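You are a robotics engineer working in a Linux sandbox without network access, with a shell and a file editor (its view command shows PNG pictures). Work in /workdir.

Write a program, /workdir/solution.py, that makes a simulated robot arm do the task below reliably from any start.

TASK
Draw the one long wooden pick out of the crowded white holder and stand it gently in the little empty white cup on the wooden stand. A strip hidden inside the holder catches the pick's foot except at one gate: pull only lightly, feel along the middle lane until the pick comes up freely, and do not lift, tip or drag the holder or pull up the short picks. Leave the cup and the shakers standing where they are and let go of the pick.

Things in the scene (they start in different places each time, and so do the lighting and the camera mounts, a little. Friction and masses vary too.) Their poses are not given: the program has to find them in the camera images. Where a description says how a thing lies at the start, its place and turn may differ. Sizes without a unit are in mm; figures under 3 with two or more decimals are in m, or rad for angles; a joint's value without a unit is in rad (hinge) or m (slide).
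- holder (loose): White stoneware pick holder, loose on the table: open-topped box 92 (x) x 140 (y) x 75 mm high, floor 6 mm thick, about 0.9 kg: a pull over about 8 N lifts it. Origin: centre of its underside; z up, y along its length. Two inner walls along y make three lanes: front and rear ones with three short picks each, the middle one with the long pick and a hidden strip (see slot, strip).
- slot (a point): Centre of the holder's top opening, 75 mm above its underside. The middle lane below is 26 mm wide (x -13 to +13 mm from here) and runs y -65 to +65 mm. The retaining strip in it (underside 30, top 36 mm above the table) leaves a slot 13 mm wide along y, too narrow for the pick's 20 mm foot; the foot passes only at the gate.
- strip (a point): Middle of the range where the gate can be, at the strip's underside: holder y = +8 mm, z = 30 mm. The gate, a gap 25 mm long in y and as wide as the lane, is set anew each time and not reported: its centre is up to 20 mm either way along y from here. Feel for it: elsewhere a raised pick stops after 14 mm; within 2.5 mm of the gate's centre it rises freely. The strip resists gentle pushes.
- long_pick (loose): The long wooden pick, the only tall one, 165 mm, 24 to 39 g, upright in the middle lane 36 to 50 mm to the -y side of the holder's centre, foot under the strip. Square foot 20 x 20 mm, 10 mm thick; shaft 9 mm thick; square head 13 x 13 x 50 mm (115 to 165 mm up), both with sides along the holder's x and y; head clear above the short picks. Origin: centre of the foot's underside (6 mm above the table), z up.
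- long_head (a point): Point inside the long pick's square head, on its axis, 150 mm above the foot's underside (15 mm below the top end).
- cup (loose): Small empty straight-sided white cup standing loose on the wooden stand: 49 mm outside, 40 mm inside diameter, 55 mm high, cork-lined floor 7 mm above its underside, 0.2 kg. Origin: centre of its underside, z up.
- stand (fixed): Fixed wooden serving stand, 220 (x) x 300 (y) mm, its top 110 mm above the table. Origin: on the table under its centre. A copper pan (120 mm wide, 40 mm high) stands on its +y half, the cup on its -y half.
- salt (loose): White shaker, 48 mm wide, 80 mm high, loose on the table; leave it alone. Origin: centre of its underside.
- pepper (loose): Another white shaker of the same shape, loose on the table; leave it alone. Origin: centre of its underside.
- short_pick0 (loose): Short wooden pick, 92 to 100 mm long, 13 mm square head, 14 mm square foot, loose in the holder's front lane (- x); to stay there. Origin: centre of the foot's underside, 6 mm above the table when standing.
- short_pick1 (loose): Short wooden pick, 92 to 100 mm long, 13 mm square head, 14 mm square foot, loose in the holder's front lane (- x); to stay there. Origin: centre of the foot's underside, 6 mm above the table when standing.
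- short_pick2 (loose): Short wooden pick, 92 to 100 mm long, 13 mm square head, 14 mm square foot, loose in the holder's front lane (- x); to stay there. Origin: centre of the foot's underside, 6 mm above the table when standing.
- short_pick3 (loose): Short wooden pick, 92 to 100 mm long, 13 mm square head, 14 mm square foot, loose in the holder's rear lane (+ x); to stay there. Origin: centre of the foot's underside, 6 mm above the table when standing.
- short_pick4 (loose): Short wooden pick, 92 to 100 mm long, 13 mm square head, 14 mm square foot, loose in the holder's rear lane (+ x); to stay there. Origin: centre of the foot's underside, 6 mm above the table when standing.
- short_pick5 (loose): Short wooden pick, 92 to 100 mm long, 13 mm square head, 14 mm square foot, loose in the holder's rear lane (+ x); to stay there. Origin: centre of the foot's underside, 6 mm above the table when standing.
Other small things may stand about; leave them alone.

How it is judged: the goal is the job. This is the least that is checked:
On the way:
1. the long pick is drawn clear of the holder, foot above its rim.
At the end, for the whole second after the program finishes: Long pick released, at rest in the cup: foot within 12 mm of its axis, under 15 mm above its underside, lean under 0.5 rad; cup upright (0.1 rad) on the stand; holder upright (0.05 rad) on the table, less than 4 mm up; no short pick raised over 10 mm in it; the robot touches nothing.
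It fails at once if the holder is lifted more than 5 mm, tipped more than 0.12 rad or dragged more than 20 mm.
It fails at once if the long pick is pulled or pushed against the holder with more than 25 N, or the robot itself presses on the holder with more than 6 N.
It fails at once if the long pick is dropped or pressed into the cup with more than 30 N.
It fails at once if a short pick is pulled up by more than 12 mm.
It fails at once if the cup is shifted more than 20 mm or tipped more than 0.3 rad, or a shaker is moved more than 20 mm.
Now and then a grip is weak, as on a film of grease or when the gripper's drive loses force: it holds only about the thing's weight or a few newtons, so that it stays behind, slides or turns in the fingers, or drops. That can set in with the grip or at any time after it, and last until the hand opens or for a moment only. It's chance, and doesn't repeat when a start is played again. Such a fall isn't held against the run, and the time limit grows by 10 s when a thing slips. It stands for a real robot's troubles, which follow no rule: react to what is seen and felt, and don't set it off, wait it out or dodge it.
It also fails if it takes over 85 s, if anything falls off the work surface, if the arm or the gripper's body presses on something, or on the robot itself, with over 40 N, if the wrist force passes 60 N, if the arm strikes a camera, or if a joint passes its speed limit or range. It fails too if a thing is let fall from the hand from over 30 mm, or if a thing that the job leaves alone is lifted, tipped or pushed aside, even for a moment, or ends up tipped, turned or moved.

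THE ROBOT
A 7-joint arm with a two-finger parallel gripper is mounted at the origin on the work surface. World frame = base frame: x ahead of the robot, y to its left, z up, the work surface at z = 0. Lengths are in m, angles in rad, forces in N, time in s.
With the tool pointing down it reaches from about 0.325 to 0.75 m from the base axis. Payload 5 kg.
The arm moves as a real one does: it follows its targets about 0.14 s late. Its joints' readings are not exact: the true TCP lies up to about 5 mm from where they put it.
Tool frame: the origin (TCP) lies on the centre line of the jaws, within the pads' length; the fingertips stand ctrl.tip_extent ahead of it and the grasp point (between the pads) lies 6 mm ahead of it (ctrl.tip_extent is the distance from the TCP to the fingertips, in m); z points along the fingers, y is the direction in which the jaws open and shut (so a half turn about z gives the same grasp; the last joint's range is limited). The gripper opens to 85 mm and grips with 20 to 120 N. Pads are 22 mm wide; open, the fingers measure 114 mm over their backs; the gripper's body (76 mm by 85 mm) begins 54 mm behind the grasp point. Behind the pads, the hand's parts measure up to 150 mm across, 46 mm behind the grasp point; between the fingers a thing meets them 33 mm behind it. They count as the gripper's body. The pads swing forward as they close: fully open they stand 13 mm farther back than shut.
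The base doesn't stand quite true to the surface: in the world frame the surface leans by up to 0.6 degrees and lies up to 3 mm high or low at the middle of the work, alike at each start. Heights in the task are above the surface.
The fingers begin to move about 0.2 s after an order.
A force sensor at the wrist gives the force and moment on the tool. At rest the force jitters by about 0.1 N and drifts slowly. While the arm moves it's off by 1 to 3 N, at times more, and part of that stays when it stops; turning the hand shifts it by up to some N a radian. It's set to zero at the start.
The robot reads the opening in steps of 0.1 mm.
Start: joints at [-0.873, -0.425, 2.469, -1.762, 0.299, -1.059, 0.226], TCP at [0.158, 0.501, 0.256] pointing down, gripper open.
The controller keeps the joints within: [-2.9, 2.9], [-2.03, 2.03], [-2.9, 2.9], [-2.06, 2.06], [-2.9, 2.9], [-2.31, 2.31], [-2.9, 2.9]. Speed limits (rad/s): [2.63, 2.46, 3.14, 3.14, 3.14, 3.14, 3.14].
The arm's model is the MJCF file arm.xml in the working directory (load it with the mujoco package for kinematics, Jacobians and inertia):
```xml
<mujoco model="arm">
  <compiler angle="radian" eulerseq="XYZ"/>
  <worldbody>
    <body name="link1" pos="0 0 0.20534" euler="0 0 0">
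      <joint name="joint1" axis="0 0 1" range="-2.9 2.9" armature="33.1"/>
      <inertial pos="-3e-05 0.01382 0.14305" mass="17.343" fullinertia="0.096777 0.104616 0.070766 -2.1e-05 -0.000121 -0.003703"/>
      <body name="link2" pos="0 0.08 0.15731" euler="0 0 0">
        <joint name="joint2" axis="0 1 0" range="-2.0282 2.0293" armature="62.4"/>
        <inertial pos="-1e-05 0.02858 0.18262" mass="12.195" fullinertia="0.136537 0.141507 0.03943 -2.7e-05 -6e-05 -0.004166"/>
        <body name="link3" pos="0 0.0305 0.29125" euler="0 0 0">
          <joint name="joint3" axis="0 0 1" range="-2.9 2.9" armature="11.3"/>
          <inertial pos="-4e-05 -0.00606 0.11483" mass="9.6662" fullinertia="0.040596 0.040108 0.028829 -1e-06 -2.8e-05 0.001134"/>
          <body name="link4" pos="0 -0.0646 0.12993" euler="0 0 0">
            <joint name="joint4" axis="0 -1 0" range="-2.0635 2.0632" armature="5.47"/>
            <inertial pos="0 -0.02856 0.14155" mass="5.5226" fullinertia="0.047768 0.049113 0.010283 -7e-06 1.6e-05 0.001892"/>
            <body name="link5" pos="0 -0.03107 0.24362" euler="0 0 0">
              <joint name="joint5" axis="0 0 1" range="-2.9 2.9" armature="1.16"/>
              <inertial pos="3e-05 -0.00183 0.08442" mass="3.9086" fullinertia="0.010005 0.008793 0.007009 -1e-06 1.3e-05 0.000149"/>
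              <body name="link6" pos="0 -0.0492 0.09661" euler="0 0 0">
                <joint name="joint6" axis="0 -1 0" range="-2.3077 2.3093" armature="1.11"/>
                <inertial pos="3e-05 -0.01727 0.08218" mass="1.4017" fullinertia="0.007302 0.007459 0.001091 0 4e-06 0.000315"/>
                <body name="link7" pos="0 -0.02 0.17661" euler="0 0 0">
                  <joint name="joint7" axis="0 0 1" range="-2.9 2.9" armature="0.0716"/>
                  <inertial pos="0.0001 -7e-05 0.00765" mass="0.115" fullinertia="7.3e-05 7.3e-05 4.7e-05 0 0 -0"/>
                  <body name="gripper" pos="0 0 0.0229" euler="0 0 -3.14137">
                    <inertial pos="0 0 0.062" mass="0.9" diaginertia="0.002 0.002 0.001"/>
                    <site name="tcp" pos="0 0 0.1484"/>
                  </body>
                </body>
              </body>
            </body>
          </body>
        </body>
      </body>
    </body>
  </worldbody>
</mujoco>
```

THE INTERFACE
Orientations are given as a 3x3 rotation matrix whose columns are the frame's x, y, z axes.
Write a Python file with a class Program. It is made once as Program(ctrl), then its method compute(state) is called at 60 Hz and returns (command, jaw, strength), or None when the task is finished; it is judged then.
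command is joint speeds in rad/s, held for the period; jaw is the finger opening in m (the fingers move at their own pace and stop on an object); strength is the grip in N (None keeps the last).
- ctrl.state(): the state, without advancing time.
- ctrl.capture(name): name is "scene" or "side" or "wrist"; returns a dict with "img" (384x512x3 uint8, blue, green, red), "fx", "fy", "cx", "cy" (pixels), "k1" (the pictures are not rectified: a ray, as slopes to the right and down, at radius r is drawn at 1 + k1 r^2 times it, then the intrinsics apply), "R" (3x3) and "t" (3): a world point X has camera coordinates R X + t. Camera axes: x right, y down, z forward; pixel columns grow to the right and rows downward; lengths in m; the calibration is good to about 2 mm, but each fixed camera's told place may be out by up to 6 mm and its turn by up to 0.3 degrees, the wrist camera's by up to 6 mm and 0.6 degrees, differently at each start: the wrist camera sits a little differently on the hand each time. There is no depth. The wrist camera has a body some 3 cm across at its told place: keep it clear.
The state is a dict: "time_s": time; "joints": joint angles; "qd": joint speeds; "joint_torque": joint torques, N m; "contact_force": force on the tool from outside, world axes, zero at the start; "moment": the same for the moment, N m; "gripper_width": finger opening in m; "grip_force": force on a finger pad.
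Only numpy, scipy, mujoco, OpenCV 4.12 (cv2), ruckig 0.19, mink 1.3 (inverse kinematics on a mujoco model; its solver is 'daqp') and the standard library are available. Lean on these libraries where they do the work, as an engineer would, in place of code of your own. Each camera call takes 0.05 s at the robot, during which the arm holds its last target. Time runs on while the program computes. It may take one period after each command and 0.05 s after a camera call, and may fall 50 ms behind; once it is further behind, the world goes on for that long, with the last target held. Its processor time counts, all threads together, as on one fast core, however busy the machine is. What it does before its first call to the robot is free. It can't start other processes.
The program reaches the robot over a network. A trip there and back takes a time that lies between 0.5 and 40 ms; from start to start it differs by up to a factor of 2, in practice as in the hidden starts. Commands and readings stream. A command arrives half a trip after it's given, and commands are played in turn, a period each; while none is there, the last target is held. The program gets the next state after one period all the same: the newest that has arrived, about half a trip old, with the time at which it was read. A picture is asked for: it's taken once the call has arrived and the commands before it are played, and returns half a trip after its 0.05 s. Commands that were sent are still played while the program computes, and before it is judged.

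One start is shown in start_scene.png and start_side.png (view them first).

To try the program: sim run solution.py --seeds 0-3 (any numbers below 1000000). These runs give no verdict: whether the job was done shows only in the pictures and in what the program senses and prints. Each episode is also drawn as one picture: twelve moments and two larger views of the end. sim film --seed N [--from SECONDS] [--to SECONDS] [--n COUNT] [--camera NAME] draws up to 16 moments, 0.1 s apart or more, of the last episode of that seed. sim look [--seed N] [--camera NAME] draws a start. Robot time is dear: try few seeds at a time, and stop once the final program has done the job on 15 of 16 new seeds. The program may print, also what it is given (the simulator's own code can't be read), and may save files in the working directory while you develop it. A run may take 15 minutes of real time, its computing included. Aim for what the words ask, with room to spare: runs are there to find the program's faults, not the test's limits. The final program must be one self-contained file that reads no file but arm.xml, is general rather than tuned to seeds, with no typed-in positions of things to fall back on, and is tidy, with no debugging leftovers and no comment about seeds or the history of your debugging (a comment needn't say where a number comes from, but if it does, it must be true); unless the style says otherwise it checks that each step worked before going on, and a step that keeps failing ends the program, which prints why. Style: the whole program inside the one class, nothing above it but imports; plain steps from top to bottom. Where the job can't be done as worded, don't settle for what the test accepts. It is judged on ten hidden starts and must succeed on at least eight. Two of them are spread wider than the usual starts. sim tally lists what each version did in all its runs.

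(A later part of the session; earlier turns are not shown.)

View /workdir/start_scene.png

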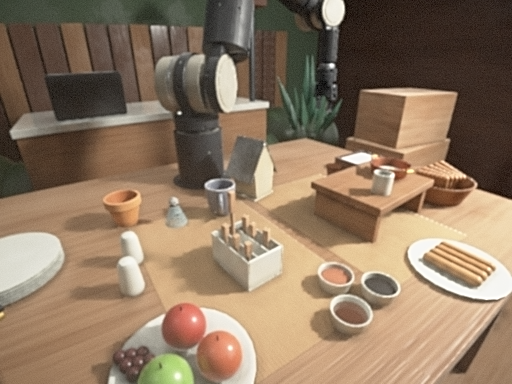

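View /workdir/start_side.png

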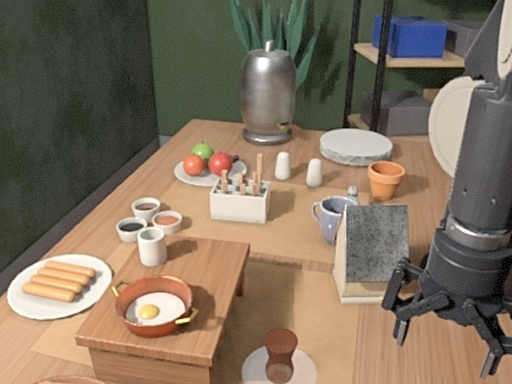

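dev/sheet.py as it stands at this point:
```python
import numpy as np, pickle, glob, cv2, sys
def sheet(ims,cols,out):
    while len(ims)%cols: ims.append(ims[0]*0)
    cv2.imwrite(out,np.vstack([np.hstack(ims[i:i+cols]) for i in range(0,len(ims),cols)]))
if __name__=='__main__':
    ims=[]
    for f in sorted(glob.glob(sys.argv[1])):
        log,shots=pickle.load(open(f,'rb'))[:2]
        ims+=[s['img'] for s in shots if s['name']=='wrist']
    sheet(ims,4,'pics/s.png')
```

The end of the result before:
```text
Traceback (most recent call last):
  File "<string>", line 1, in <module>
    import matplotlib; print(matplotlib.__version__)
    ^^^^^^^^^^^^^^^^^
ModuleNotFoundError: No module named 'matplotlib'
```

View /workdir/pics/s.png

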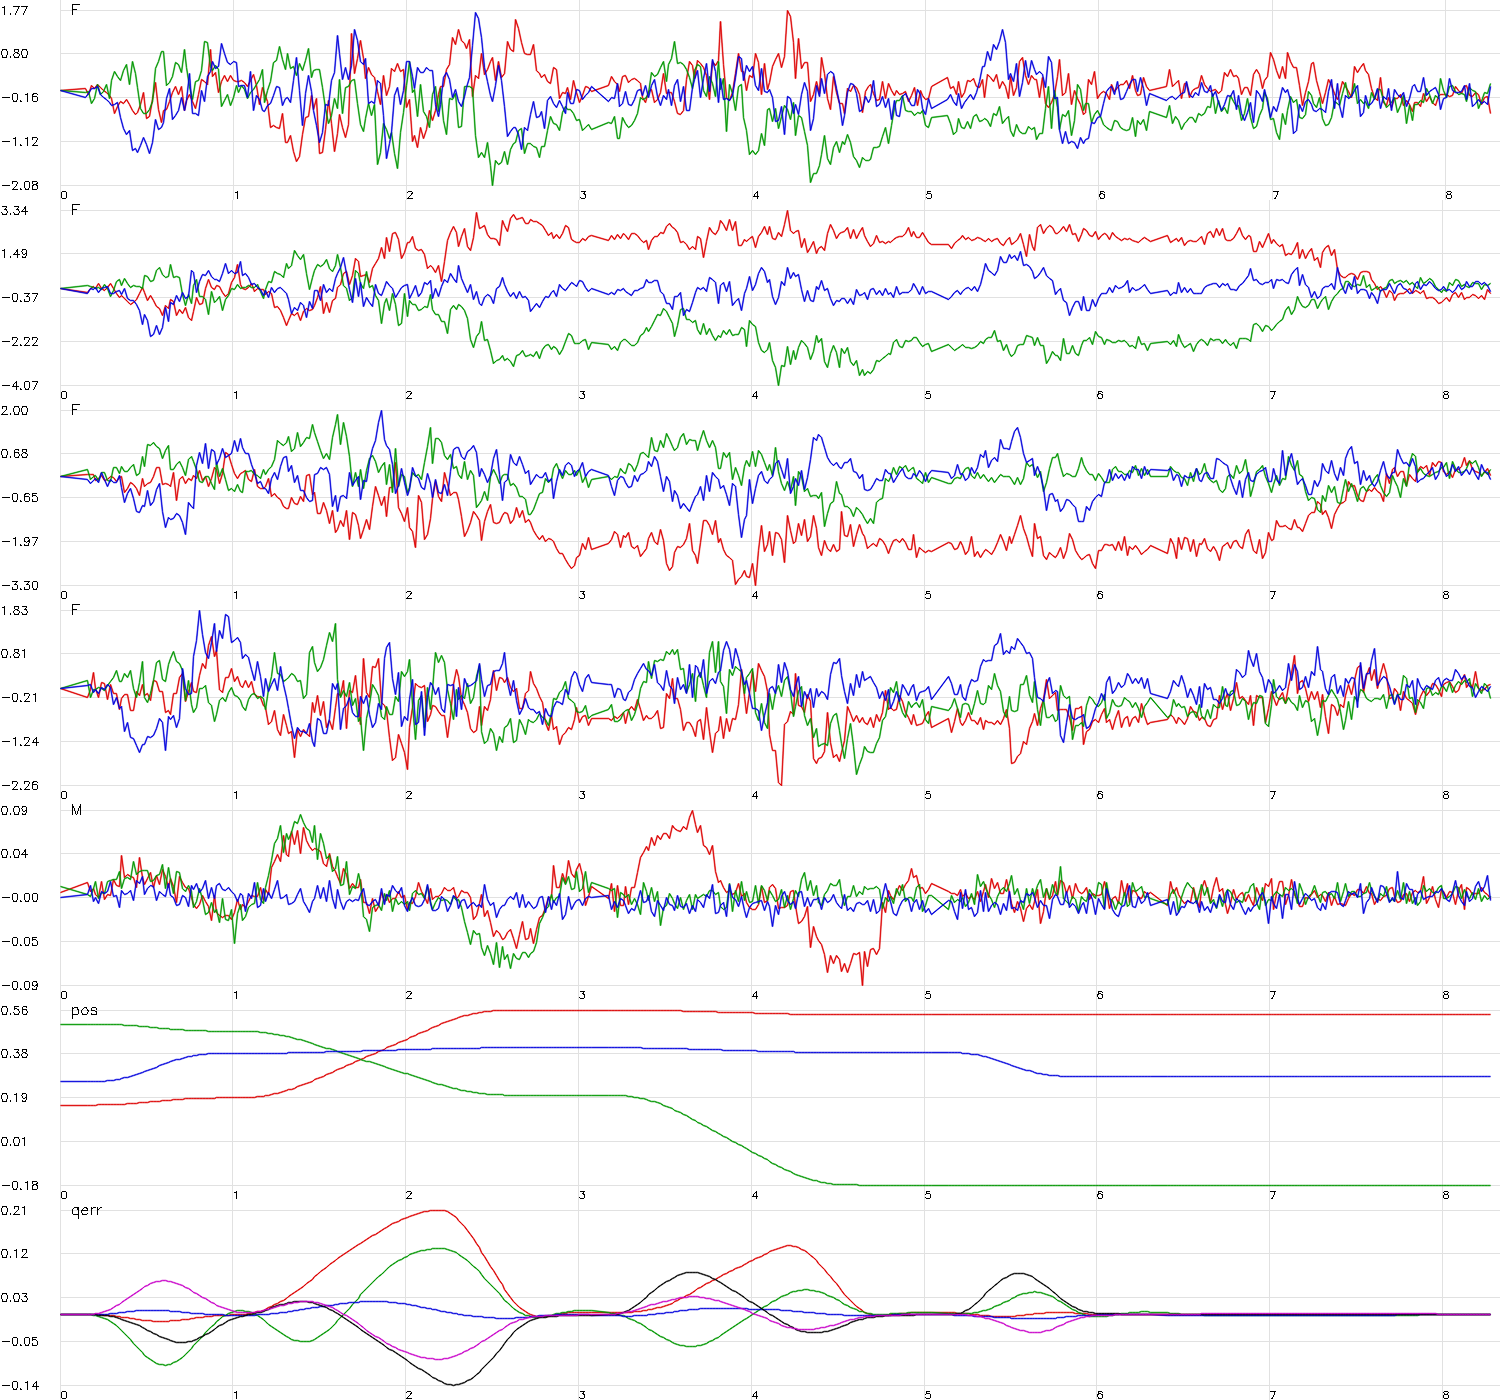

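```bash
cd /workdir; cat > dev/c.py <<'E'
import numpy as np, pickle, glob, cv2, time
from sheet import sheet
np.set_printoptions(precision=4,suppress=True)
def project(c,X):
    P=X@c['R'].T+c['t']; xy=P[...,:2]/P[...,2:]
    xy=xy*(1+c['k1']*(xy**2).sum(-1,keepdims=True))
    return xy*[c['fx'],c['fy']]+[c['cx'],c['cy']]
def ridge_map(c,z,cell=0.002):
    o=-c['R'].T@c['t']; g=np.arange(-0.34,0.34,cell)
    X=np.stack([*np.meshgrid(o[0]+g,o[1]+g,indexing='ij'),np.full((len(g),)*2,z)],-1)
    uv=project(c,X).astype(np.float32)
    w=np.log(c['img'].min(2).astype(np.float32)+20)
    w=cv2.remap(w,uv,None,cv2.INTER_LINEAR,borderMode=cv2.BORDER_CONSTANT,borderValue=6)
    ok=cv2.erode((w<5.9).astype(np.uint8),np.ones((3,3)))
    return X,w,ok
def find(c,z,outlines,cell=0.002):
    X,w,ok=ridge_map(c,z)
    gx=cv2.Sobel(w,-1,0,1,scale=1/8)*ok; gy=cv2.Sobel(w,-1,1,0,scale=1/8)*ok
    n=np.hypot(gx,gy)+0.04; gx/=n; gy/=n
    best=(-1,)
    for k,(P,N) in enumerate(outlines):
        r=int(np.abs(P).max()/cell)+2; I=np.round(P/cell).astype(int)+r
        s=0
        for a,g in enumerate((gx,gy)):
            K=np.zeros((2*r+1,)*2,np.float32); np.add.at(K,(I[:,0],I[:,1]),N[:,a]/len(P))
            s=s+cv2.filter2D(g,-1,K,borderType=cv2.BORDER_CONSTANT)
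        i=np.unravel_index(s.argmax(),s.shape)
        if s[i]>best[0]: best=(s[i],X[i],k)
    return best
def rect(a,b):
    P=[];N=[]
    for s in (-1,1):
        for y in np.arange(-b+.003,b-.002,.002): P.append((s*a,y));N.append((-s,0))
        for x in np.arange(-a+.003,a-.002,.002): P.append((x,s*b));N.append((0,-s))
    return np.array(P),np.array(N)
Po,No=rect(.046,.07);Pi,Ni=rect(.0415,.065);P=np.r_[Po,Pi];N=np.r_[No,-Ni]
R2=lambda a:np.array([[np.cos(a),-np.sin(a)],[np.sin(a),np.cos(a)]])
yaws=np.radians(np.arange(0,180,3))
H=[(P@R2(a).T,N@R2(a).T) for a in yaws]
a=np.linspace(0,2*np.pi,72,endpoint=False);U=np.c_[np.cos(a),np.sin(a)]
C=[(np.r_[U*.0245,U*.02],np.r_[-U,U])]
if __name__=='__main__':
  cv2.setNumThreads(1);ims=[]
  for f in sorted(glob.glob('data/survey*')):
    for c in pickle.load(open(f,'rb'))[1]:
        t=time.time();h=find(c,.075,H);t=time.time()-t; print(c['name'],'%.2f'%t,h,find(c,.165,C))
        if c['name']=='wrist' and h[0]>.3 and len(ims)<12:
            g=np.arange(-.085,.085,.0004);X=np.stack(np.meshgrid(g,g),-1)@R2(yaws[h[2]]).T+h[1][:2]
            uv=project(c,np.concatenate([X,X[...,:1]*0+.075],-1)).astype(np.float32);ims.append(cv2.remap(c['img'],uv,None,cv2.INTER_CUBIC))
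    print()
  sheet(ims,4,'pics/s.png')
E
python dev/c.py
```

View /workdir/pics/s.png

```text
scene 2.33 (np.float32(0.24525487), array([ 1.1734, -0.212 ,  0.075 ]), 52) (np.float32(0.8638896), array([ 0.8674, -0.182 ,  0.165 ]), 0)
side 1.96 (np.float32(0.26039597), array([0.081 , 0.9157, 0.075 ]), 36) (np.float32(0.15277012), array([0.533 , 1.0097, 0.165 ]), 0)
wrist 1.97 (np.float32(0.27913547), array([0.643 , 0.1951, 0.075 ]), 59) (np.float32(0.91673774), array([0.633 , 0.2451, 0.165 ]), 0)
wrist 1.90 (np.float32(0.6371344), array([ 0.5147, -0.2504,  0.075 ]), 21) (np.float32(0.42690372), array([ 0.6847, -0.0664,  0.165 ]), 0)
wrist 1.81 (np.float32(0.62451875), array([ 0.5163, -0.2509,  0.075 ]), 21) (np.float32(0.30649844), array([ 0.5563, -0.2289,  0.165 ]), 0)
wrist 1.96 (np.float32(0.60155094), array([ 0.5145, -0.2524,  0.075 ]), 22) (np.float32(0.33431575), array([ 0.7105, -0.0824,  0.165 ]), 0)
scene 1.63 (np.float32(0.250144), array([ 1.1734, -0.212 ,  0.075 ]), 52) (np.float32(0.86336327), array([ 0.8674, -0.182 ,  0.165 ]), 0)
side 1.85 (np.float32(0.26236236), array([0.081 , 0.9157, 0.075 ]), 36) (np.float32(0.15373011), array([0.531 , 1.0097, 0.165 ]), 0)

scene 1.88 (np.float32(0.2274377), array([ 1.1769, -0.1846,  0.075 ]), 52) (np.float32(0.812482), array([ 0.8569, -0.1726,  0.165 ]), 0)
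side 1.79 (np.float32(0.24634503), array([0.4795, 0.9898, 0.075 ]), 32) (np.float32(0.17770725), array([0.5095, 0.9958, 0.165 ]), 0)
wrist 1.86 (np.float32(0.2712341), array([0.613 , 0.0471, 0.075 ]), 0) (np.float32(0.8174944), array([0.549 , 0.0891, 0.165 ]), 0)
wrist 2.17 (np.float32(0.50701016), array([ 0.4227, -0.2004,  0.075 ]), 13) (np.float32(0.42849845), array([ 0.6827, -0.0684,  0.165 ]), 0)
wrist 1.90 (np.float32(0.54445505), array([ 0.4223, -0.2009,  0.075 ]), 13) (np.float32(0.32496822), array([ 0.4043, -0.0229,  0.165 ]), 0)
wrist 2.05 (np.float32(0.5741454), array([ 0.4245, -0.2044,  0.075 ]), 12) (np.float32(0.3921439), array([ 0.4885, -0.1924,  0.165 ]), 0)
scene 1.79 (np.float32(0.24798355), array([ 1.1769, -0.1846,  0.075 ]), 52) (np.float32(0.8180589), array([ 0.8569, -0.1726,  0.165 ]), 0)
side 1.93 (np.float32(0.25125358), array([0.4815, 0.9898, 0.075 ]), 32) (np.float32(0.18561332), array([0.5075, 0.9958, 0.165 ]), 0)

scene 1.93 (np.float32(0.23409149), array([ 0.9515, -0.5262,  0.075 ]), 47) (np.float32(0.6836451), array([ 0.8615, -0.1322,  0.165 ]), 0)
side 1.98 (np.float32(0.23367836), array([0.5031, 1.0982, 0.075 ]), 32) (np.float32(0.16113028), array([0.5371, 1.0522, 0.165 ]), 0)
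wrist 2.06 (np.float32(0.32874036), array([0.539 , 0.2251, 0.075 ]), 58) (np.float32(0.8011575), array([0.555 , 0.2711, 0.165 ]), 0)
wrist 2.13 (np.float32(0.73026323), array([ 0.5147, -0.1444,  0.075 ]), 8) (np.float32(0.45025092), array([ 0.6827, -0.0644,  0.165 ]), 0)
wrist 2.12 (np.float32(0.6839955), array([ 0.5143, -0.1449,  0.075 ]), 8) (np.float32(0.32114112), array([ 0.5503, -0.1509,  0.165 ]), 0)
wrist 2.23 (np.float32(0.6750023), array([ 0.5105, -0.1504,  0.075 ]), 8) (np.float32(0.3478683), array([ 0.5465, -0.1624,  0.165 ]), 0)
scene 1.78 (np.float32(0.23461996), array([ 0.9515, -0.5262,  0.075 ]), 47) (np.float32(0.6850312), array([ 0.8615, -0.1302,  0.165 ]), 0)
side 1.95 (np.float32(0.2246019), array([0.5511, 1.0142, 0.075 ]), 31) (np.float32(0.16019168), array([0.5371, 1.0522, 0.165 ]), 0)

scene 1.99 (np.float32(0.21361683), array([ 1.1441, -0.2465,  0.075 ]), 52) (np.float32(0.83364344), array([ 0.8141, -0.1425,  0.165 ]), 0)
side 2.04 (np.float32(0.24472958), array([0.5175, 1.0323, 0.075 ]), 32) (np.float32(0.15202501), array([0.5915, 1.0383, 0.165 ]), 0)
wrist 1.80 (np.float32(0.2997334), array([0.589 , 0.1271, 0.075 ]), 30) (np.float32(0.82248586), array([0.561 , 0.1531, 0.165 ]), 0)
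wrist 1.98 (np.float32(0.69795823), array([ 0.4767, -0.2484,  0.075 ]), 10) (np.float32(0.44628137), array([ 0.6827, -0.0724,  0.165 ]), 0)
wrist 1.95 (np.float32(0.58031034), array([ 0.4763, -0.2469,  0.075 ]), 10) (np.float32(0.341283), array([ 0.4203, -0.2929,  0.165 ]), 0)
wrist 1.85 (np.float32(0.63364995), array([ 0.4825, -0.2504,  0.075 ]), 10) (np.float32(0.34880212), array([ 0.7105, -0.0864,  0.165 ]), 0)
scene 2.08 (np.float32(0.21637905), array([ 1.1481, -0.2385,  0.075 ]), 52) (np.float32(0.8344388), array([ 0.8141, -0.1425,  0.165 ]), 0)
side 2.00 (np.float32(0.24916205), array([0.2935, 0.9963, 0.075 ]), 34) (np.float32(0.15498674), array([0.5915, 1.0383, 0.165 ]), 0)
```

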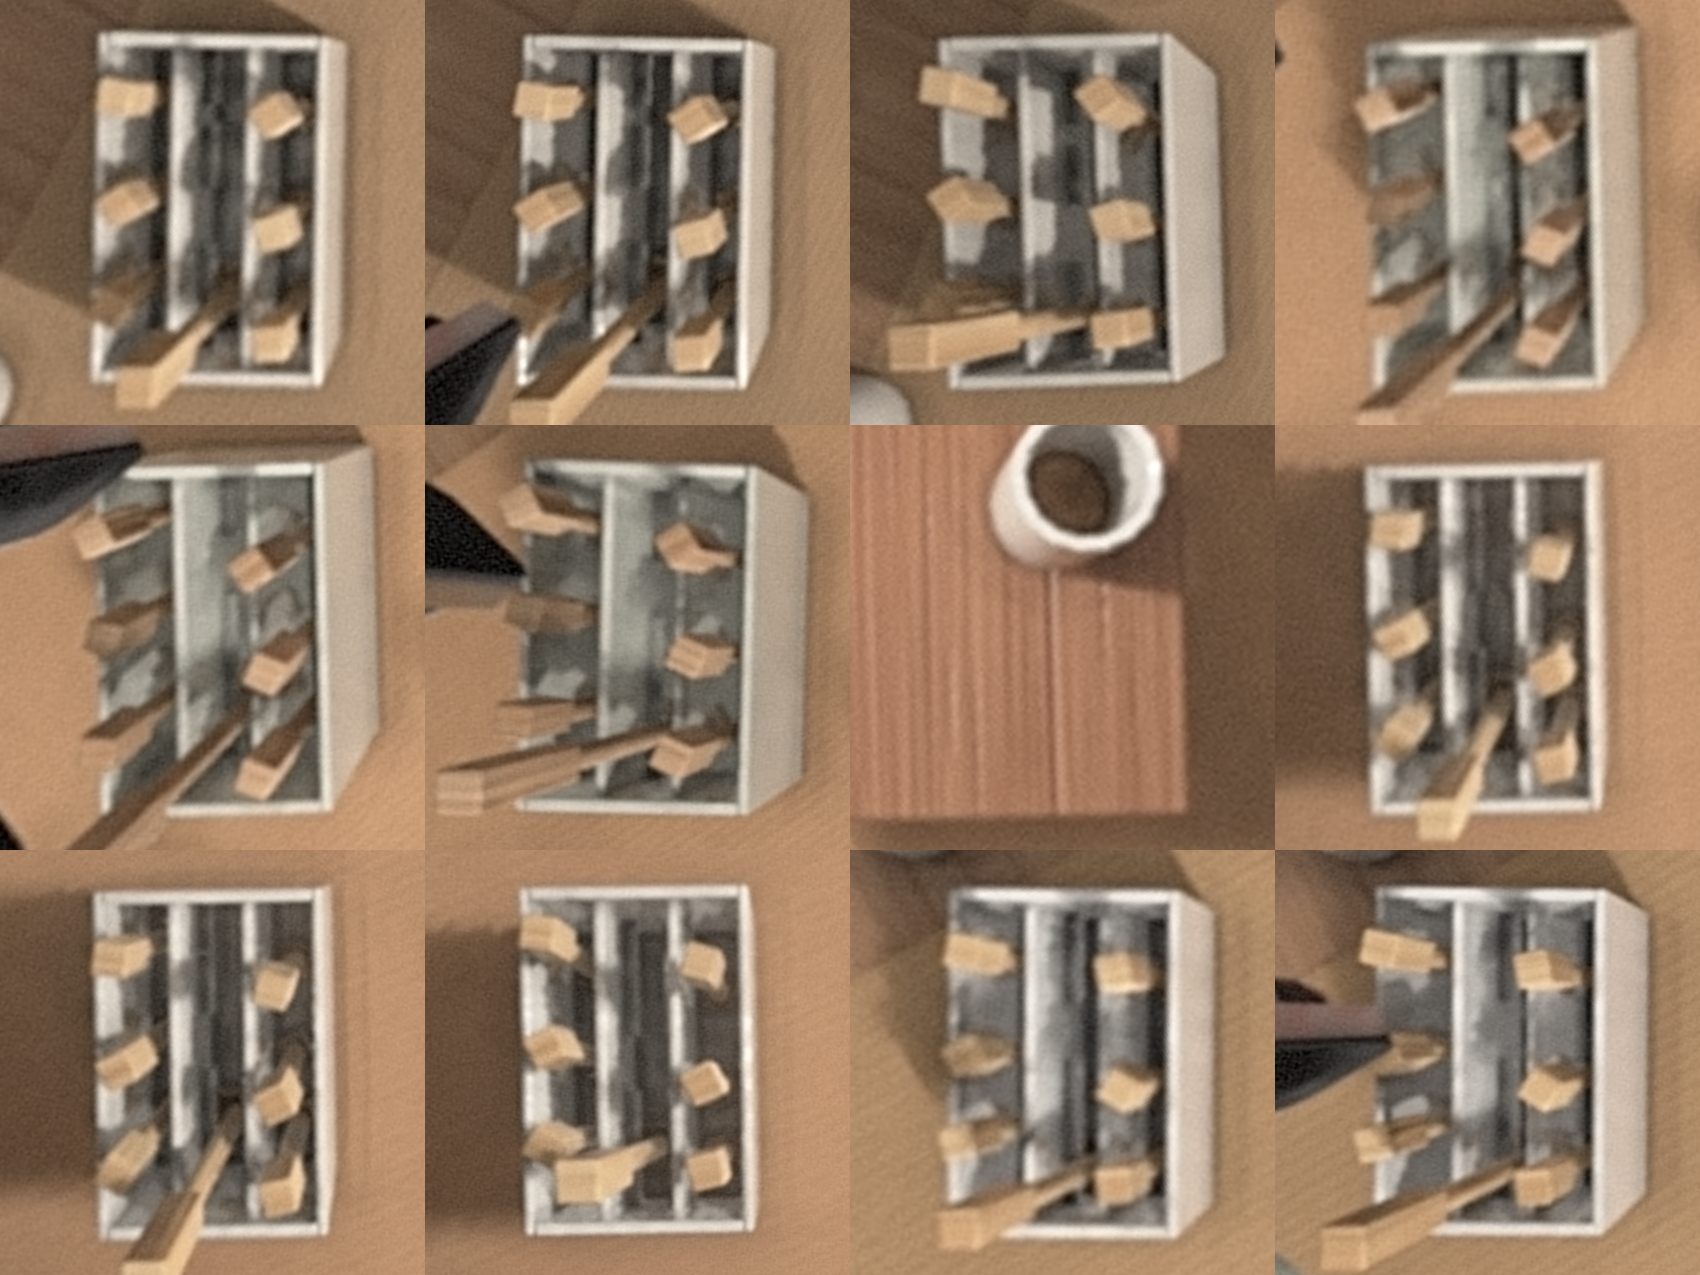

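```bash
cd /workdir; cat > dev/vis.py <<'E'
from scipy import fft
from scipy.optimize import least_squares
class Vis(Base):
    UP = np.array([0.0, 0.0, 1.0])
    HOLDER_HALF = np.array([0.046, 0.070]); HOLDER_RIM = 0.075; HOLDER_FLOOR=0.006
    CUP_RIM = 0.165
    PICK_PARTS = ((0.010, 0.0, 0.010), (0.0045, 0.010, 0.115), (0.0065, 0.115, 0.165))
    CELL, CELLS = 0.0022, 320
    def prepare(self):
        cv2.setNumThreads(1)
        self.mount = np.zeros(6)
        self.holder_templates = [(a, self.template(*self.holder_rim(np.array([0,0,0,0,0,a])))) for a in np.radians(np.arange(0,180,3))]
        self.cup_templates = [(0, self.template(*self.cup_rim(np.zeros(3))))]
    @staticmethod
    def turn(v): return cv2.Rodrigues(np.asarray(v, float))[0]
    def camera(self, view, mount=None):
        mount = self.mount if mount is None else mount
        rot = view["R"].T; eye = -rot @ view["t"]
        if view["name"] != "wrist": return eye, rot
        return eye + rot @ mount[:3], rot @ self.turn(mount[3:])
    def project(self, view, points, mount=None):
        eye, rot = self.camera(view, mount)
        local = (points - eye) @ rot
        slope = local[..., :2] / np.maximum(local[..., 2:], 1e-3)
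        r2 = np.minimum(slope[...,:1]**2+slope[...,1:]**2, 2.0)
        return slope * (1 + view["k1"] * r2) * [view["fx"], view["fy"]] + [view["cx"], view["cy"]]
    @staticmethod
    def sample(image, pixels):
        out = cv2.remap(image, pixels.astype(np.float32), None, cv2.INTER_LINEAR, borderValue=(np.nan,)*4)
        return out
    def develop(self, view):
        light = np.log(view["img"].astype(np.float32) + 20)
        view["white"] = light.min(2)
        view["colour"] = cv2.GaussianBlur(np.dstack([light.mean(2), 2*(light[...,2]-light[...,0]), 2*(light[...,2]-light[...,1])]), (0,0), 0.7)
        return view
    def holder_axes(self, holder):
        return self.turn([holder[3], holder[4], 0]) @ self.turn([0, 0, holder[5]])
    def holder_rim(self, holder):
        points, normals = [], []
        for half, side in ((self.HOLDER_HALF, 1), (self.HOLDER_HALF - [0.0042, 0.005], -1)):
            for axis in (0, 1):
                along = np.arange(-half[1-axis]+0.004, half[1-axis]-0.003, 0.002)
                for sign in (-1, 1):
                    p = np.full((len(along), 3), self.HOLDER_RIM); p[:, axis] = sign*half[axis]; p[:, 1-axis] = along
                    points.append(p); normals.append(np.tile(np.eye(3)[axis]*sign*side, (len(p), 1)))
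        axes = self.holder_axes(holder)
        return holder[:3] + np.vstack(points) @ axes.T, np.vstack(normals) @ axes.T
    def cup_rim(self, centre):
        a = np.linspace(0, 2*np.pi, 72, endpoint=False); ring = np.c_[np.cos(a), np.sin(a), 0*a]
        return centre + np.r_[0.0245*ring, 0.020*ring], np.r_[ring, -ring]
    def template(self, points, normals):
        kernel = np.zeros((self.CELLS,)*2, np.complex64)
        cells = np.round(points[:, :2]/self.CELL).astype(int)
        np.add.at(kernel, tuple(cells.T), -(normals[:,0]+1j*normals[:,1])/len(points))
        return fft.fft2(kernel).conj()
    def spot(self, view, height, templates):
        steps = (np.arange(self.CELLS) - self.CELLS/2)*self.CELL
        eye, rot = self.camera(view)
        x, y, _ = eye + rot[:,2]*(height-eye[2])/rot[2,2]
        plane = np.dstack([*np.meshgrid(x+steps, y+steps, indexing="ij"), np.full((self.CELLS,)*2, height)])
        gx, gy = np.nan_to_num(np.gradient(self.sample(view["white"], self.project(view, plane))))
        slopes = fft.fft2(((gx+1j*gy)/(np.hypot(gx,gy)+0.04)).astype(np.complex64))
        found = []
        for yaw, template in templates:
            score = fft.ifft2(slopes*template).real
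            cell = np.unravel_index(score.argmax(), score.shape)
            found.append((score[cell], plane[cell], yaw))
        return max(found, key=lambda f: f[0])
    def match_edges(self, view, points, normals, reach, mount, feature):
        at = self.project(view, points, mount)
        across = self.image_normals(view, points, normals, mount)
        offsets = np.arange(-reach-1, reach+1.1, 0.5)
        profile = self.sample(view[feature], at[:,None]+offsets[:,None]*across[:,None])
        drop = profile[:, :-2]-profile[:, 2:]
        if drop.ndim == 3: drop = np.linalg.norm(drop, axis=2)
        inside = np.isfinite(drop).all(1); drop = np.nan_to_num(drop)
        k = (drop[:,1:-1]*(1-0.5*(offsets[2:-2]/reach)**2)).argmax(1)+1
        a, b, c = (drop[np.arange(len(k)), k+j] for j in (-1,0,1))
        shift = offsets[k+1] + 0.5*np.clip(0.5*(a-c)/np.minimum(a-2*b+c,-1e-6), -1, 1)
        weight = np.clip((b-0.02)/0.1, 0, 1)*inside
        return at + shift[:,None]*across, across, weight
    def image_normals(self, view, points, along, mount):
        t = self.project(view, points+1e-3*along, mount) - self.project(view, points, mount)
        t /= np.linalg.norm(t, axis=-1, keepdims=True)+1e-9
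        return np.stack([t[...,1], -t[...,0]], -1)
    def rim_edges(self, rim):
        def edges(x, eye):
            points, normals = rim(x)
            return points, np.cross(normals, self.UP), ((eye-points)*normals).sum(1) < 0.004
        return edges
    def fit(self, views, edges, guess, spread, feature, reaches, calibrate=False):
        n = len(guess)
        prior = np.r_[guess, np.zeros(6)] if calibrate else np.array(guess, float)
        spread = np.r_[spread, [0.004]*3, [0.007]*3] if calibrate else np.array(spread)
        x = np.r_[guess, self.mount] if calibrate else prior.copy()
        mount = lambda x: x[n:] if calibrate else self.mount
        for reach in reaches:
            matches = []
            for view in views:
                points, along, seen = edges(x[:n], self.camera(view, mount(x))[0])
                target, across, weight = self.match_edges(view, points, along, reach, mount(x), feature)
                matches.append((view, target, across, weight*seen, seen))
            def errors(x):
                points = edges(x[:n], np.zeros(3))[0]
                return np.concatenate([((self.project(v, points, mount(x))-t)*a).sum(1) for v,t,a,_,_ in matches])
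            strength = np.concatenate([m[3] for m in matches])
            e = errors(x)
            J = np.stack([(errors(x+1e-3*s)-e)/1e-3 for s in np.diag(spread)], 1)
            step = np.zeros(len(x))
            for _ in range(5):
                w = 0.2*strength/(1+((e+J@step)/(0.2*reach+0.1))**2)
                step = -np.linalg.solve((J.T*w)@J+np.eye(len(x)), (J.T*w)@e+(x-prior)/spread)
            x += step*spread
        e = errors(x); seen = np.concatenate([m[4] for m in matches])
        self.dbg = (np.sqrt(np.diag(np.linalg.inv((J.T*w)@J+np.eye(len(x)))))*spread, np.median(np.abs(e[strength>.5])))
        if calibrate: self.mount = x[n:]
        return x[:n], np.mean((np.abs(e[seen]) < 1.0) & (strength[seen] > 0.2))
    def pick_outline(self):
        P,T,A,B=[],[],[],[]
        ex,ey,ez=np.eye(3)
        for half, low, high in self.PICK_PARTS:
            for a,b in ((ex,ey),(ey,-ex),(-ex,-ey),(-ey,ex)):
                for z in np.arange(low+0.002, high, 0.004):
                    P.append(half*(a+b)+z*ez); T.append(ez); A.append(a); B.append(b)
                if half>0.005:
                    for z,cap in ((low,-ez),(high,ez)):
                        for s in np.linspace(-0.7,0.7,5):
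                            P.append(half*(a+s*b)+z*ez); T.append(b); A.append(a); B.append(cap)
        return [np.array(v) for v in (P,T,A,B)]
    def pick_edges(self, pose, lowest=-1):
        P,T,A,B = self.pick_outline()
        def edges(x, eye):
            foot, axes = pose(x)
            ray = (eye-foot)@axes - P
            seen = ((ray*A).sum(1)>0) != ((ray*B).sum(1)>0)
            for half, low, high in self.PICK_PARTS:
                with np.errstate(all='ignore'):
                    t = (np.array([[-half,-half,low],[half,half,high]])[:,None]*1.0-P)/ray
                enter, leave = t.min(0).max(1), t.max(0).min(1)
                seen &= ~((leave-enter > 1e-3) & (leave > 1e-3))
            points = foot + P@axes.T
            return points, T@axes.T, seen & (points[:,2] > lowest)
        return edges
    def edge_score(self, views, edges, x):
        total=[]
        for view in views:
            points, along, seen = edges(x, self.camera(view)[0])
            points, along = points[seen], along[seen]
            at = self.project(view, points); across = self.image_normals(view, points, along, None)
            pair = self.sample(view["colour"], np.stack([at-1.2*across, at+1.2*across]))
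            d = np.nan_to_num(np.linalg.norm(pair[0]-pair[1], axis=1))
            total.append(np.mean(d/(d+0.15)))
        return np.mean(total)
    def draw(self, view, edges, x, r=90):
        points, along, seen = edges(x, self.camera(view)[0]); uv=self.project(view, points[seen]); c=(uv.min(0)+uv.max(0))/2
        k=500/(2*r); im=cv2.warpAffine(view['img'],np.array([[k,0,250-k*c[0]],[0,k,250-k*c[1]]]),(500,500),flags=cv2.INTER_CUBIC)
        for p in (uv-c)*k+250: cv2.circle(im,tuple(np.round(p).astype(int)),1,(255,0,0),-1)
        return im
E
cat > dev/d.py <<'E'
exec(open('dev/base.py').read()); exec(open('dev/vis.py').read())
import glob
from sheet import sheet
np.set_printoptions(precision=4,suppress=True,linewidth=150)
v=Vis.__new__(Vis); v.prepare(); ims=[]
for f in sorted(glob.glob('data/survey*')):
    v.mount=np.zeros(6)
    W=[v.develop(s) for s in pickle.load(open(f,'rb'))[1] if s['name']=='wrist']
    t=time.time(); sc,p,yaw=v.spot(W[1],.075,v.holder_templates); print(sc,p,yaw,time.time()-t, v.spot(W[0],.165,v.cup_templates))
    t=time.time(); E=v.rim_edges(v.holder_rim)
    h,q=v.fit(W[1:],E,[p[0],p[1],0,0,0,yaw],[.02,.02,.004,.007,.007,.1],'white',[8,6,4,3,2,2],True)
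    print(h,q,v.mount,v.dbg,time.time()-t)
    ims+=[v.draw(W[3],E,h)]
    ax=v.holder_axes(h)
    PE=v.pick_edges(lambda x:(h[:3]+ax@[x[0],x[1],.006],ax@v.turn([x[2],x[3],0])),.075)
    t=time.time();ys=np.arange(-.056,.057,.001); s=[v.edge_score(W[1:],PE,[0,y,0,0]) for y in ys]; print(np.round(s,2)[::3],time.time()-t)
    x,q=v.fit(W[1:],PE,[0,ys[np.argmax(s)],0,0],[.002,.005,.01,.01],'colour',[3,2,2]); print(x,q,v.dbg)
    ims+=[v.draw(w,PE,x,50) for w in W[1:]]
sheet(ims,4,'pics/s.png')
E
python dev/d.py
```

View /workdir/pics/s.png

```text
0.687574 [ 0.5162 -0.2515  0.075 ] 1.0995574287564276 0.12902021408081055 (np.float32(0.91205835), array([0.6332, 0.2459, 0.165 ]), 0)
[ 0.5164 -0.2539  0.0004  0.002   0.      1.1222] 0.8775193798449612 [ 0.0017  0.0006  0.0006  0.0028 -0.0001 -0.0004] (array([0.0007, 0.0006, 0.0029, 0.0059, 0.0064, 0.008 , 0.0013, 0.0014, 0.0027, 0.0034, 0.0035, 0.0067]), np.float64(0.23473620642605175)) 0.11050701141357422
[0.4  0.33 0.35 0.43 0.38 0.32 0.36 0.42 0.41 0.36 0.32 0.32 0.39 0.39 0.39 0.37 0.33 0.35 0.44 0.46 0.4  0.36 0.38 0.41 0.42 0.42 0.39 0.48 0.51
 0.57 0.43 0.41 0.46 0.61 0.55 0.42 0.39 0.37] 0.31139707565307617
[0.0007 0.0432 0.0021 0.0038] 0.5913978494623656 (array([0.0011, 0.001 , 0.0072, 0.0076]), np.float64(0.8815937839709926))
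0.5555395 [ 0.4216 -0.2009  0.075 ] 0.6806784082777885 0.09054112434387207 (np.float32(0.76067305), array([0.5474, 0.0875, 0.165 ]), 0)
[ 0.4255 -0.2008 -0.0001 -0.0006 -0.0006  0.6539] 0.792778649921507 [-0.0007 -0.0021 -0.0008  0.0048  0.0028  0.0008] (array([0.0007, 0.001 , 0.0029, 0.0059, 0.0063, 0.0083, 0.0014, 0.0015, 0.0028, 0.0035, 0.0038, 0.0068]), np.float64(0.2124292124464947)) 0.10282063484191895
[0.36 0.34 0.33 0.33 0.36 0.39 0.35 0.29 0.28 0.33 0.33 0.35 0.32 0.29 0.31 0.34 0.37 0.34 0.31 0.31 0.34 0.33 0.36 0.35 0.35 0.38 0.4  0.46 0.54
 0.43 0.45 0.44 0.57 0.56 0.46 0.38 0.38 0.31] 0.369342565536499
[0.0002 0.0415 0.0013 0.0012] 0.5894736842105263 (array([0.0011, 0.0011, 0.0077, 0.0077]), np.float64(0.8769157526957055))
0.73083776 [ 0.514  -0.1437  0.075 ] 0.4188790204786391 0.07336735725402832 (np.float32(0.81511676), array([0.5562, 0.2701, 0.165 ]), 0)
[ 0.5154 -0.1498 -0.0013 -0.0021  0.0007  0.4038] 0.9497645211930926 [ 0.0046 -0.0017 -0.0019  0.0036  0.0013 -0.0007] (array([0.0006, 0.0005, 0.0029, 0.0062, 0.0064, 0.0077, 0.0014, 0.0014, 0.0028, 0.0031, 0.0039, 0.0068]), np.float64(0.18147237682291043)) 0.09277892112731934
[0.35 0.35 0.34 0.34 0.39 0.44 0.42 0.41 0.38 0.39 0.42 0.42 0.45 0.4  0.4  0.43 0.43 0.45 0.45 0.47 0.43 0.41 0.44 0.42 0.44 0.44 0.49 0.54 0.47
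 0.38 0.37 0.55 0.59 0.47 0.37 0.32 0.32 0.34] 0.2348182201385498
[0.0003 0.0385 0.0004 0.0035] 0.6685082872928176 (array([0.001 , 0.0011, 0.0079, 0.0071]), np.float64(0.8495628921777632))
0.71847665 [ 0.4766 -0.2471  0.075 ] 0.5235987755982988 0.0896146297454834 (np.float32(0.84699804), array([0.5606, 0.1535, 0.165 ]), 0)
[ 0.4807 -0.2466 -0.0012  0.0013 -0.0017  0.5343] 0.8486739469578783 [ 0.0009 -0.0033 -0.0022  0.0027 -0.006  -0.0018] (array([0.0007, 0.0007, 0.0029, 0.0062, 0.006 , 0.0083, 0.0014, 0.0015, 0.0028, 0.0034, 0.0037, 0.0068]), np.float64(0.26313558351665367)) 0.10822558403015137
[0.42 0.41 0.39 0.36 0.34 0.4  0.43 0.36 0.3  0.35 0.39 0.35 0.39 0.36 0.31 0.33 0.43 0.43 0.33 0.34 0.36 0.41 0.39 0.34 0.39 0.38 0.38 0.39 0.37
 0.41 0.47 0.44 0.34 0.35 0.52 0.55 0.44 0.37] 0.30245423316955566
[0.0002 0.0481 0.0012 0.0015] 0.7135135135135136 (array([0.0011, 0.001 , 0.0073, 0.008 ]), np.float64(0.6980829511017627))
```

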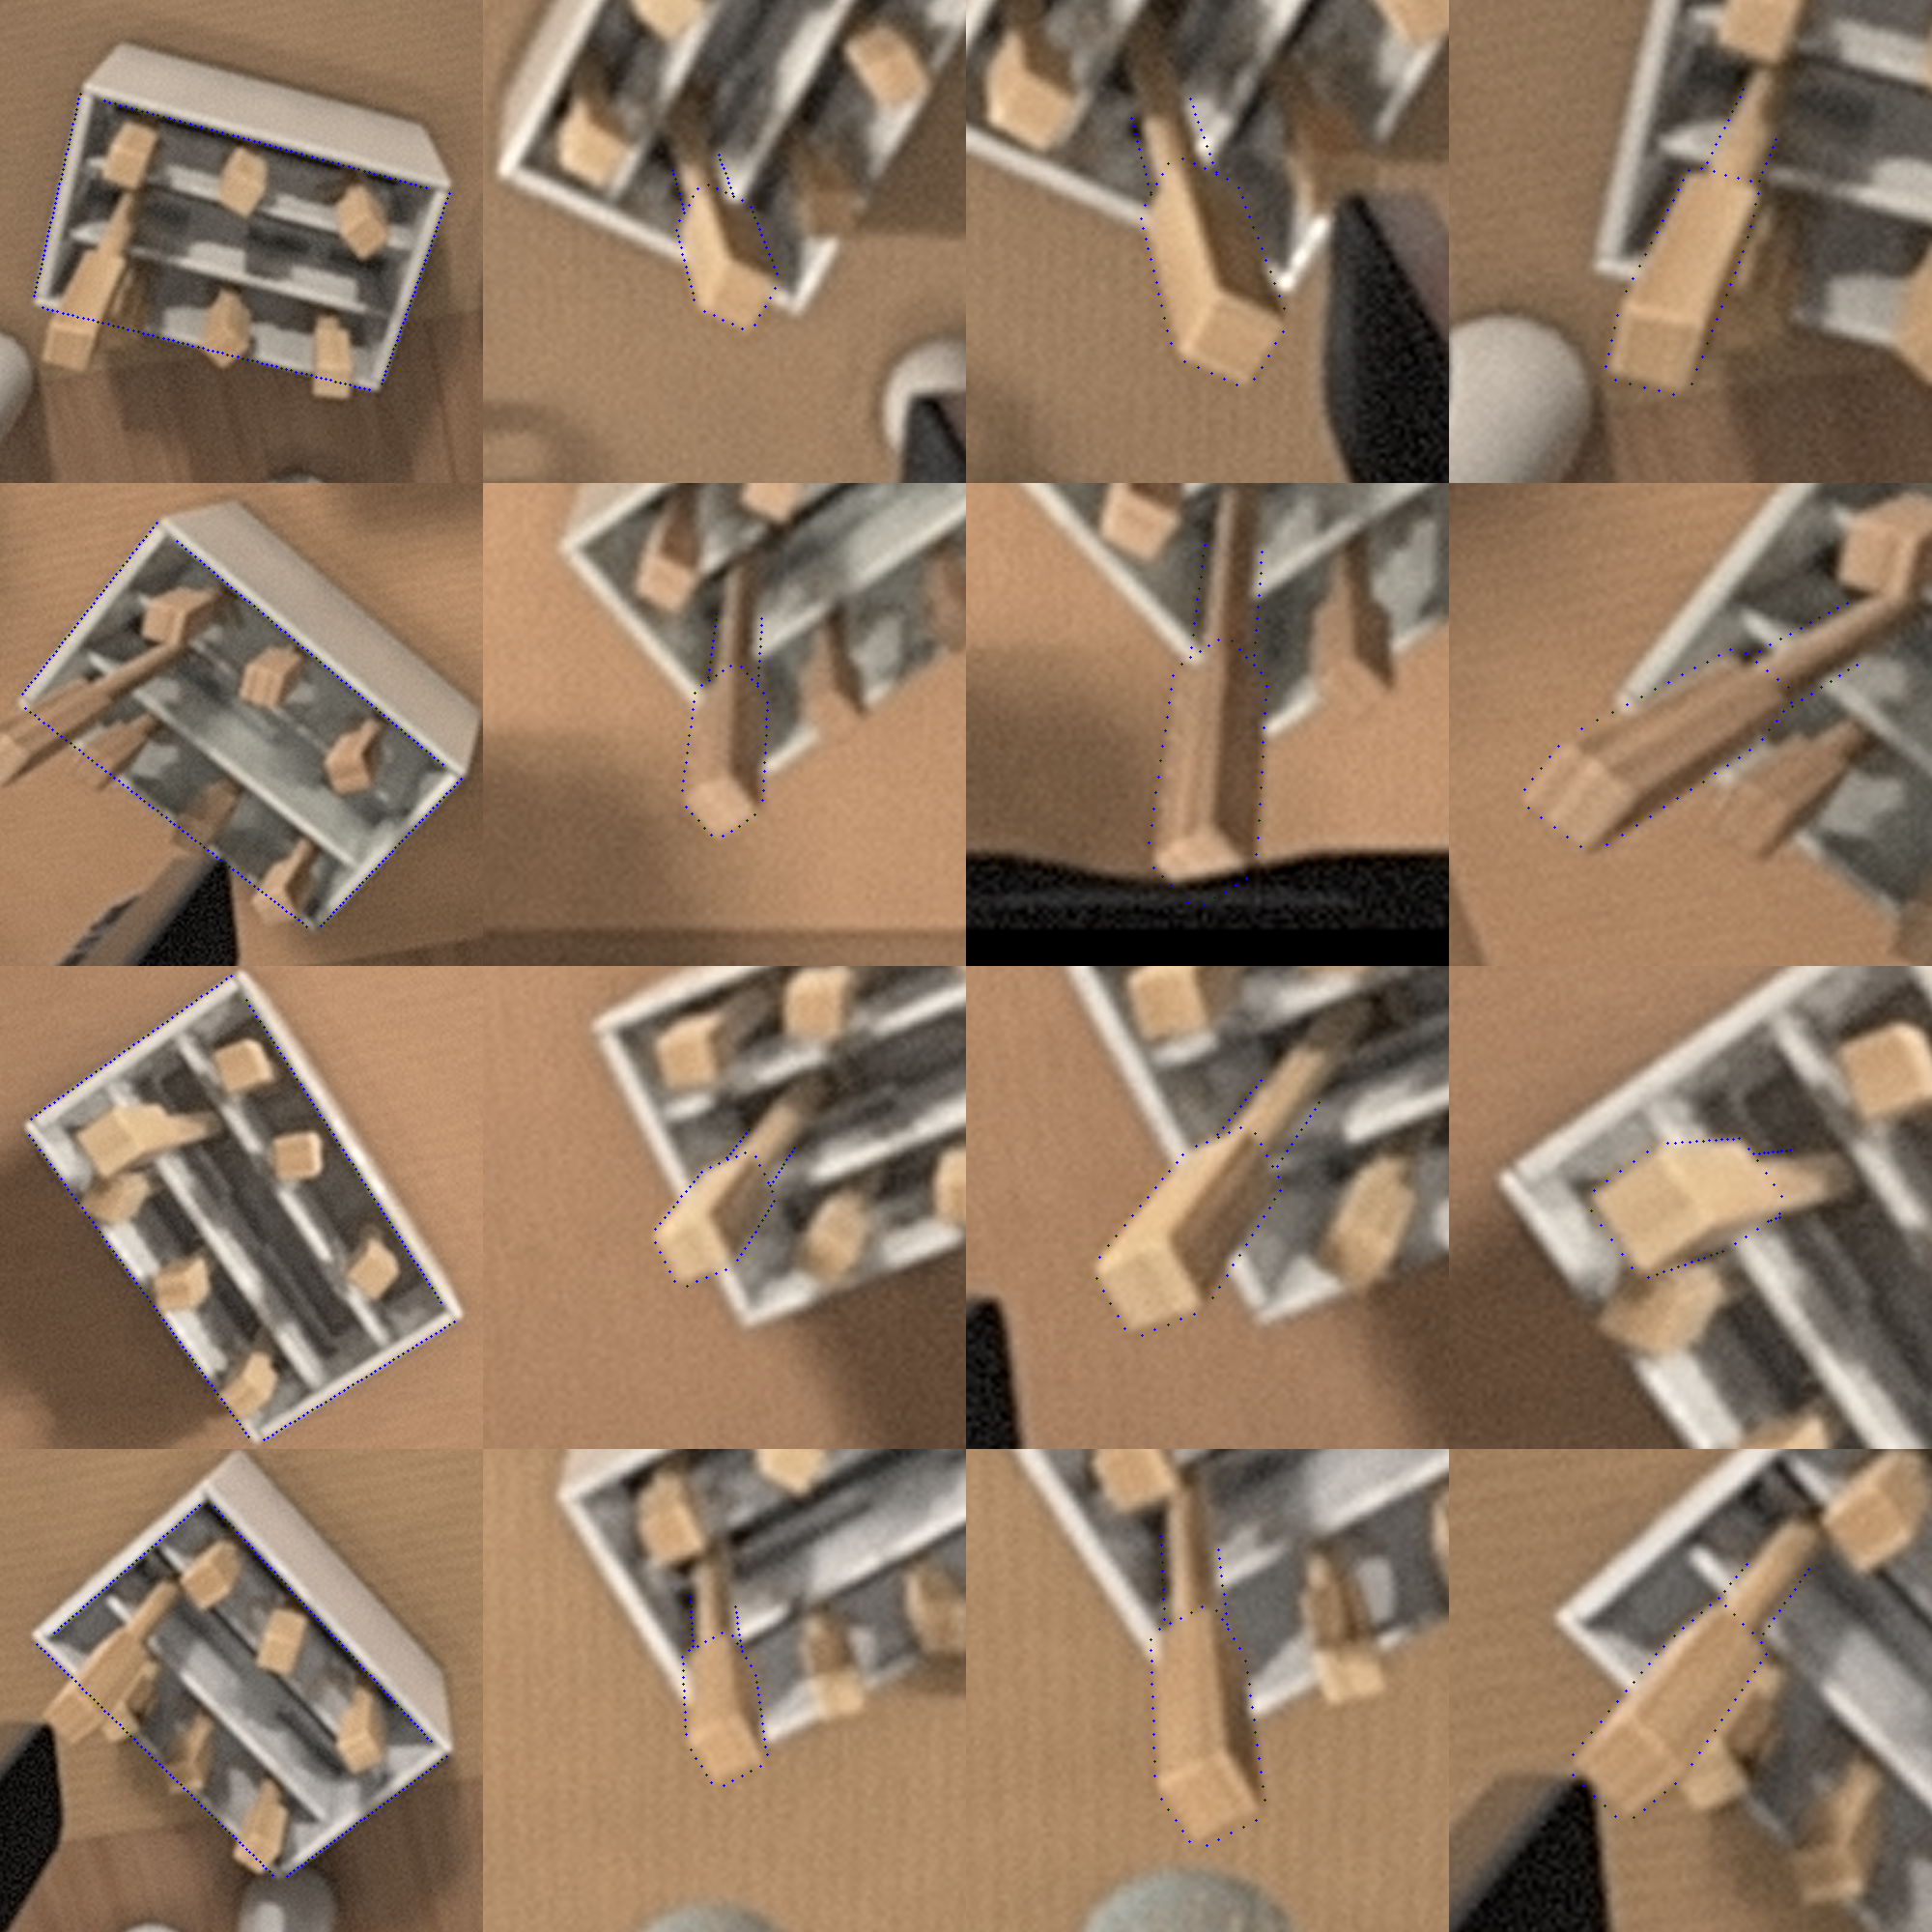

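```bash
cd /workdir; cat dev/base.py dev/vis.py > dev/p2.py; cat >> dev/p2.py <<'E'
class Program(Vis):
    NAME='touch'
    def __init__(self, ctrl):
        self.prepare(); super().__init__(ctrl)
    def look(self):
        yield from self.wait(0.35)
        return self.develop(self.snap())
    def tare(self,t=0.3):
        F=[]
        for _ in range(round(t*60)):
            F.append(self.state['contact_force']); yield self.step(self.pos,self.rot)
        self.zero=np.mean(F,0)
    def run(self):
        np.set_printoptions(precision=4,suppress=True,linewidth=150)
        yield from self.move(self.pos+[0.03,-0.03,0.12])
        V=[]
        for p in [(0.56,0.2,0.40),(0.52,-0.18,0.40)]:
            yield from self.move(np.array(p), self.down(0),0.6,1.5)
            V.append((yield from self.look()))
        sc,p,yaw=self.spot(V[1],.075,self.holder_templates)
        yaw=(yaw+np.pi/2+0.3)%np.pi-np.pi/2-0.3
        W=[V[1]]
        R=self.down(yaw-np.pi/2)
        yield from self.move(np.r_[p[:2],0.29]-R[:,0]*0.03,R); W.append((yield from self.look()))
        E=self.rim_edges(self.holder_rim)
        h,q=self.fit(W,E,[p[0],p[1],0,0,0,yaw],[.02,.02,.004,.007,.007,.1],'white',[8,6,4,3,2,2],True)
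        ax=self.holder_axes(h)
        PE=self.pick_edges(lambda x:(h[:3]+ax@[x[0],x[1],.006],ax@self.turn([x[2],x[3],0])),.075)
        ys=np.r_[.034:.053:.001]; ys=np.r_[ys,-ys]; y=ys[np.argmax([self.edge_score(W,PE,[0,y,0,0]) for y in ys])]
        R=self.down(h[5]); sg=-np.sign(y)
        yield from self.move(h[:3]+ax@[-0.05,-sg*0.085,0.25],R); W.append((yield from self.look()))
        self.jaw=0.04
        yield from self.move(h[:3]+ax@[0,y,0.225],R); W.append((yield from self.look()))
        h,q=self.fit(W,E,h,[.02,.02,.004,.007,.007,.1],'white',[4,3,2,2],True); ax=self.holder_axes(h)
        x,q2=self.fit(W[1:],PE,[0,y,0,0],[.002,.005,.003,.003],'colour',[3,2,2]); print(h,q,self.mount,x,q2,self.state['time_s'])
        R=self.down(h[5])
        yield from self.move(h[:3]+ax@[x[0],x[1],0.156],R,0.15,0.5); self.tag='open'; yield from self.look()
        yield from self.tare()
        self.jaw=0; self.strength=40; yield from self.wait(0.8); self.tag='shut'; yield from self.look()
        print(self.state['gripper_width'],self.state['grip_force'],self.state['contact_force']-self.zero)
        p0=self.pos.copy(); self.tag='up'
        yield from self.move(p0+[0,0,0.009],None,0.03,0.2); yield from self.look(); yield from self.tare()
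        lane=sg*ax[:,1]
        for v in (0.004,0.010):
            f=0
            while f>-1.5 and self.pos[2]<p0[2]+0.02:
                f=0.6*f+0.4*(self.state['contact_force']-self.zero)[2]
                yield self.step(self.pos+[0,0,v/60],self.rot)
            print('touch',self.pos-p0); yield from self.wait(0.4); 
            yield from self.move(self.pos-[0,0,0.004],None,0.02,0.2); yield from self.wait(0.3)
        self.tag='slide'
        for i in range(60*14):
            f=(self.state['contact_force']-self.zero)[2]
            yield self.step(self.pos+(np.array([0,0,np.clip(0.002*(2+f),-0.01,0.005)])+lane*0.006*(i>60))/60,self.rot)
            if self.pos[2]>p0[2]+0.018: break
        print('end',ax.T@(self.pos-h[:3])*sg)
        yield from self.look()
        self.shots[0]['h']=h; self.shots[0]['mount']=self.mount; self.shots[0]['lane']=lane
        for s in self.shots: s.pop('white',0); s.pop('colour',0)
E
sim run dev/p2.py --seeds 0-1
```

```text
seed 0: ran (32.7 s, 0.07 s of it while the program computed)
  peaks (forces smoothed over 0.04 s; joint_speed as a share of its limit): {'wrist_N': 13.81, 'joint_speed': 0.71}
  printed:
    [ 0.4241 -0.2027  0.0006  0.0014 -0.001   0.6477] 0.9006928406466512 [ 0.0021 -0.0018 -0.0027  0.0032  0.0027  0.0082] [-0.0005  0.0408  0.0004  0.    ] 0.675 8.9167
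    0.012367 42.991626262664795 [ 1.2086  0.6875 13.681 ]
    touch [0.     0.     0.0151]
    touch [0.     0.     0.0159]
    end [ 0.0004  0.0341 -0.1741]
seed 1: ran (29.93 s, 0.05 s of it while the program computed)
  peaks (forces smoothed over 0.04 s; joint_speed as a share of its limit): {'wrist_N': 28.68, 'joint_speed': 0.6}
  printed:
    [ 0.5167 -0.1499 -0.001   0.0007 -0.0011  0.3942] 0.8934599156118144 [ 0.0065 -0.001  -0.0006  0.0063 -0.0037  0.0085] [ 0.0007  0.0384 -0.0001  0.0004] 0.6728395061728395 9.1
    0.012516 44.12470042705536 [ 0.61    1.5205 28.6536]
    touch [0.     0.     0.0151]
    touch [0.     0.     0.0163]
    end [-0.0007  0.0185 -0.174 ]
seed 0 drawn, picture: /workdir/pics/film_8_0.png
seed 1 drawn, picture: /workdir/pics/film_8_1.png
2 run
```

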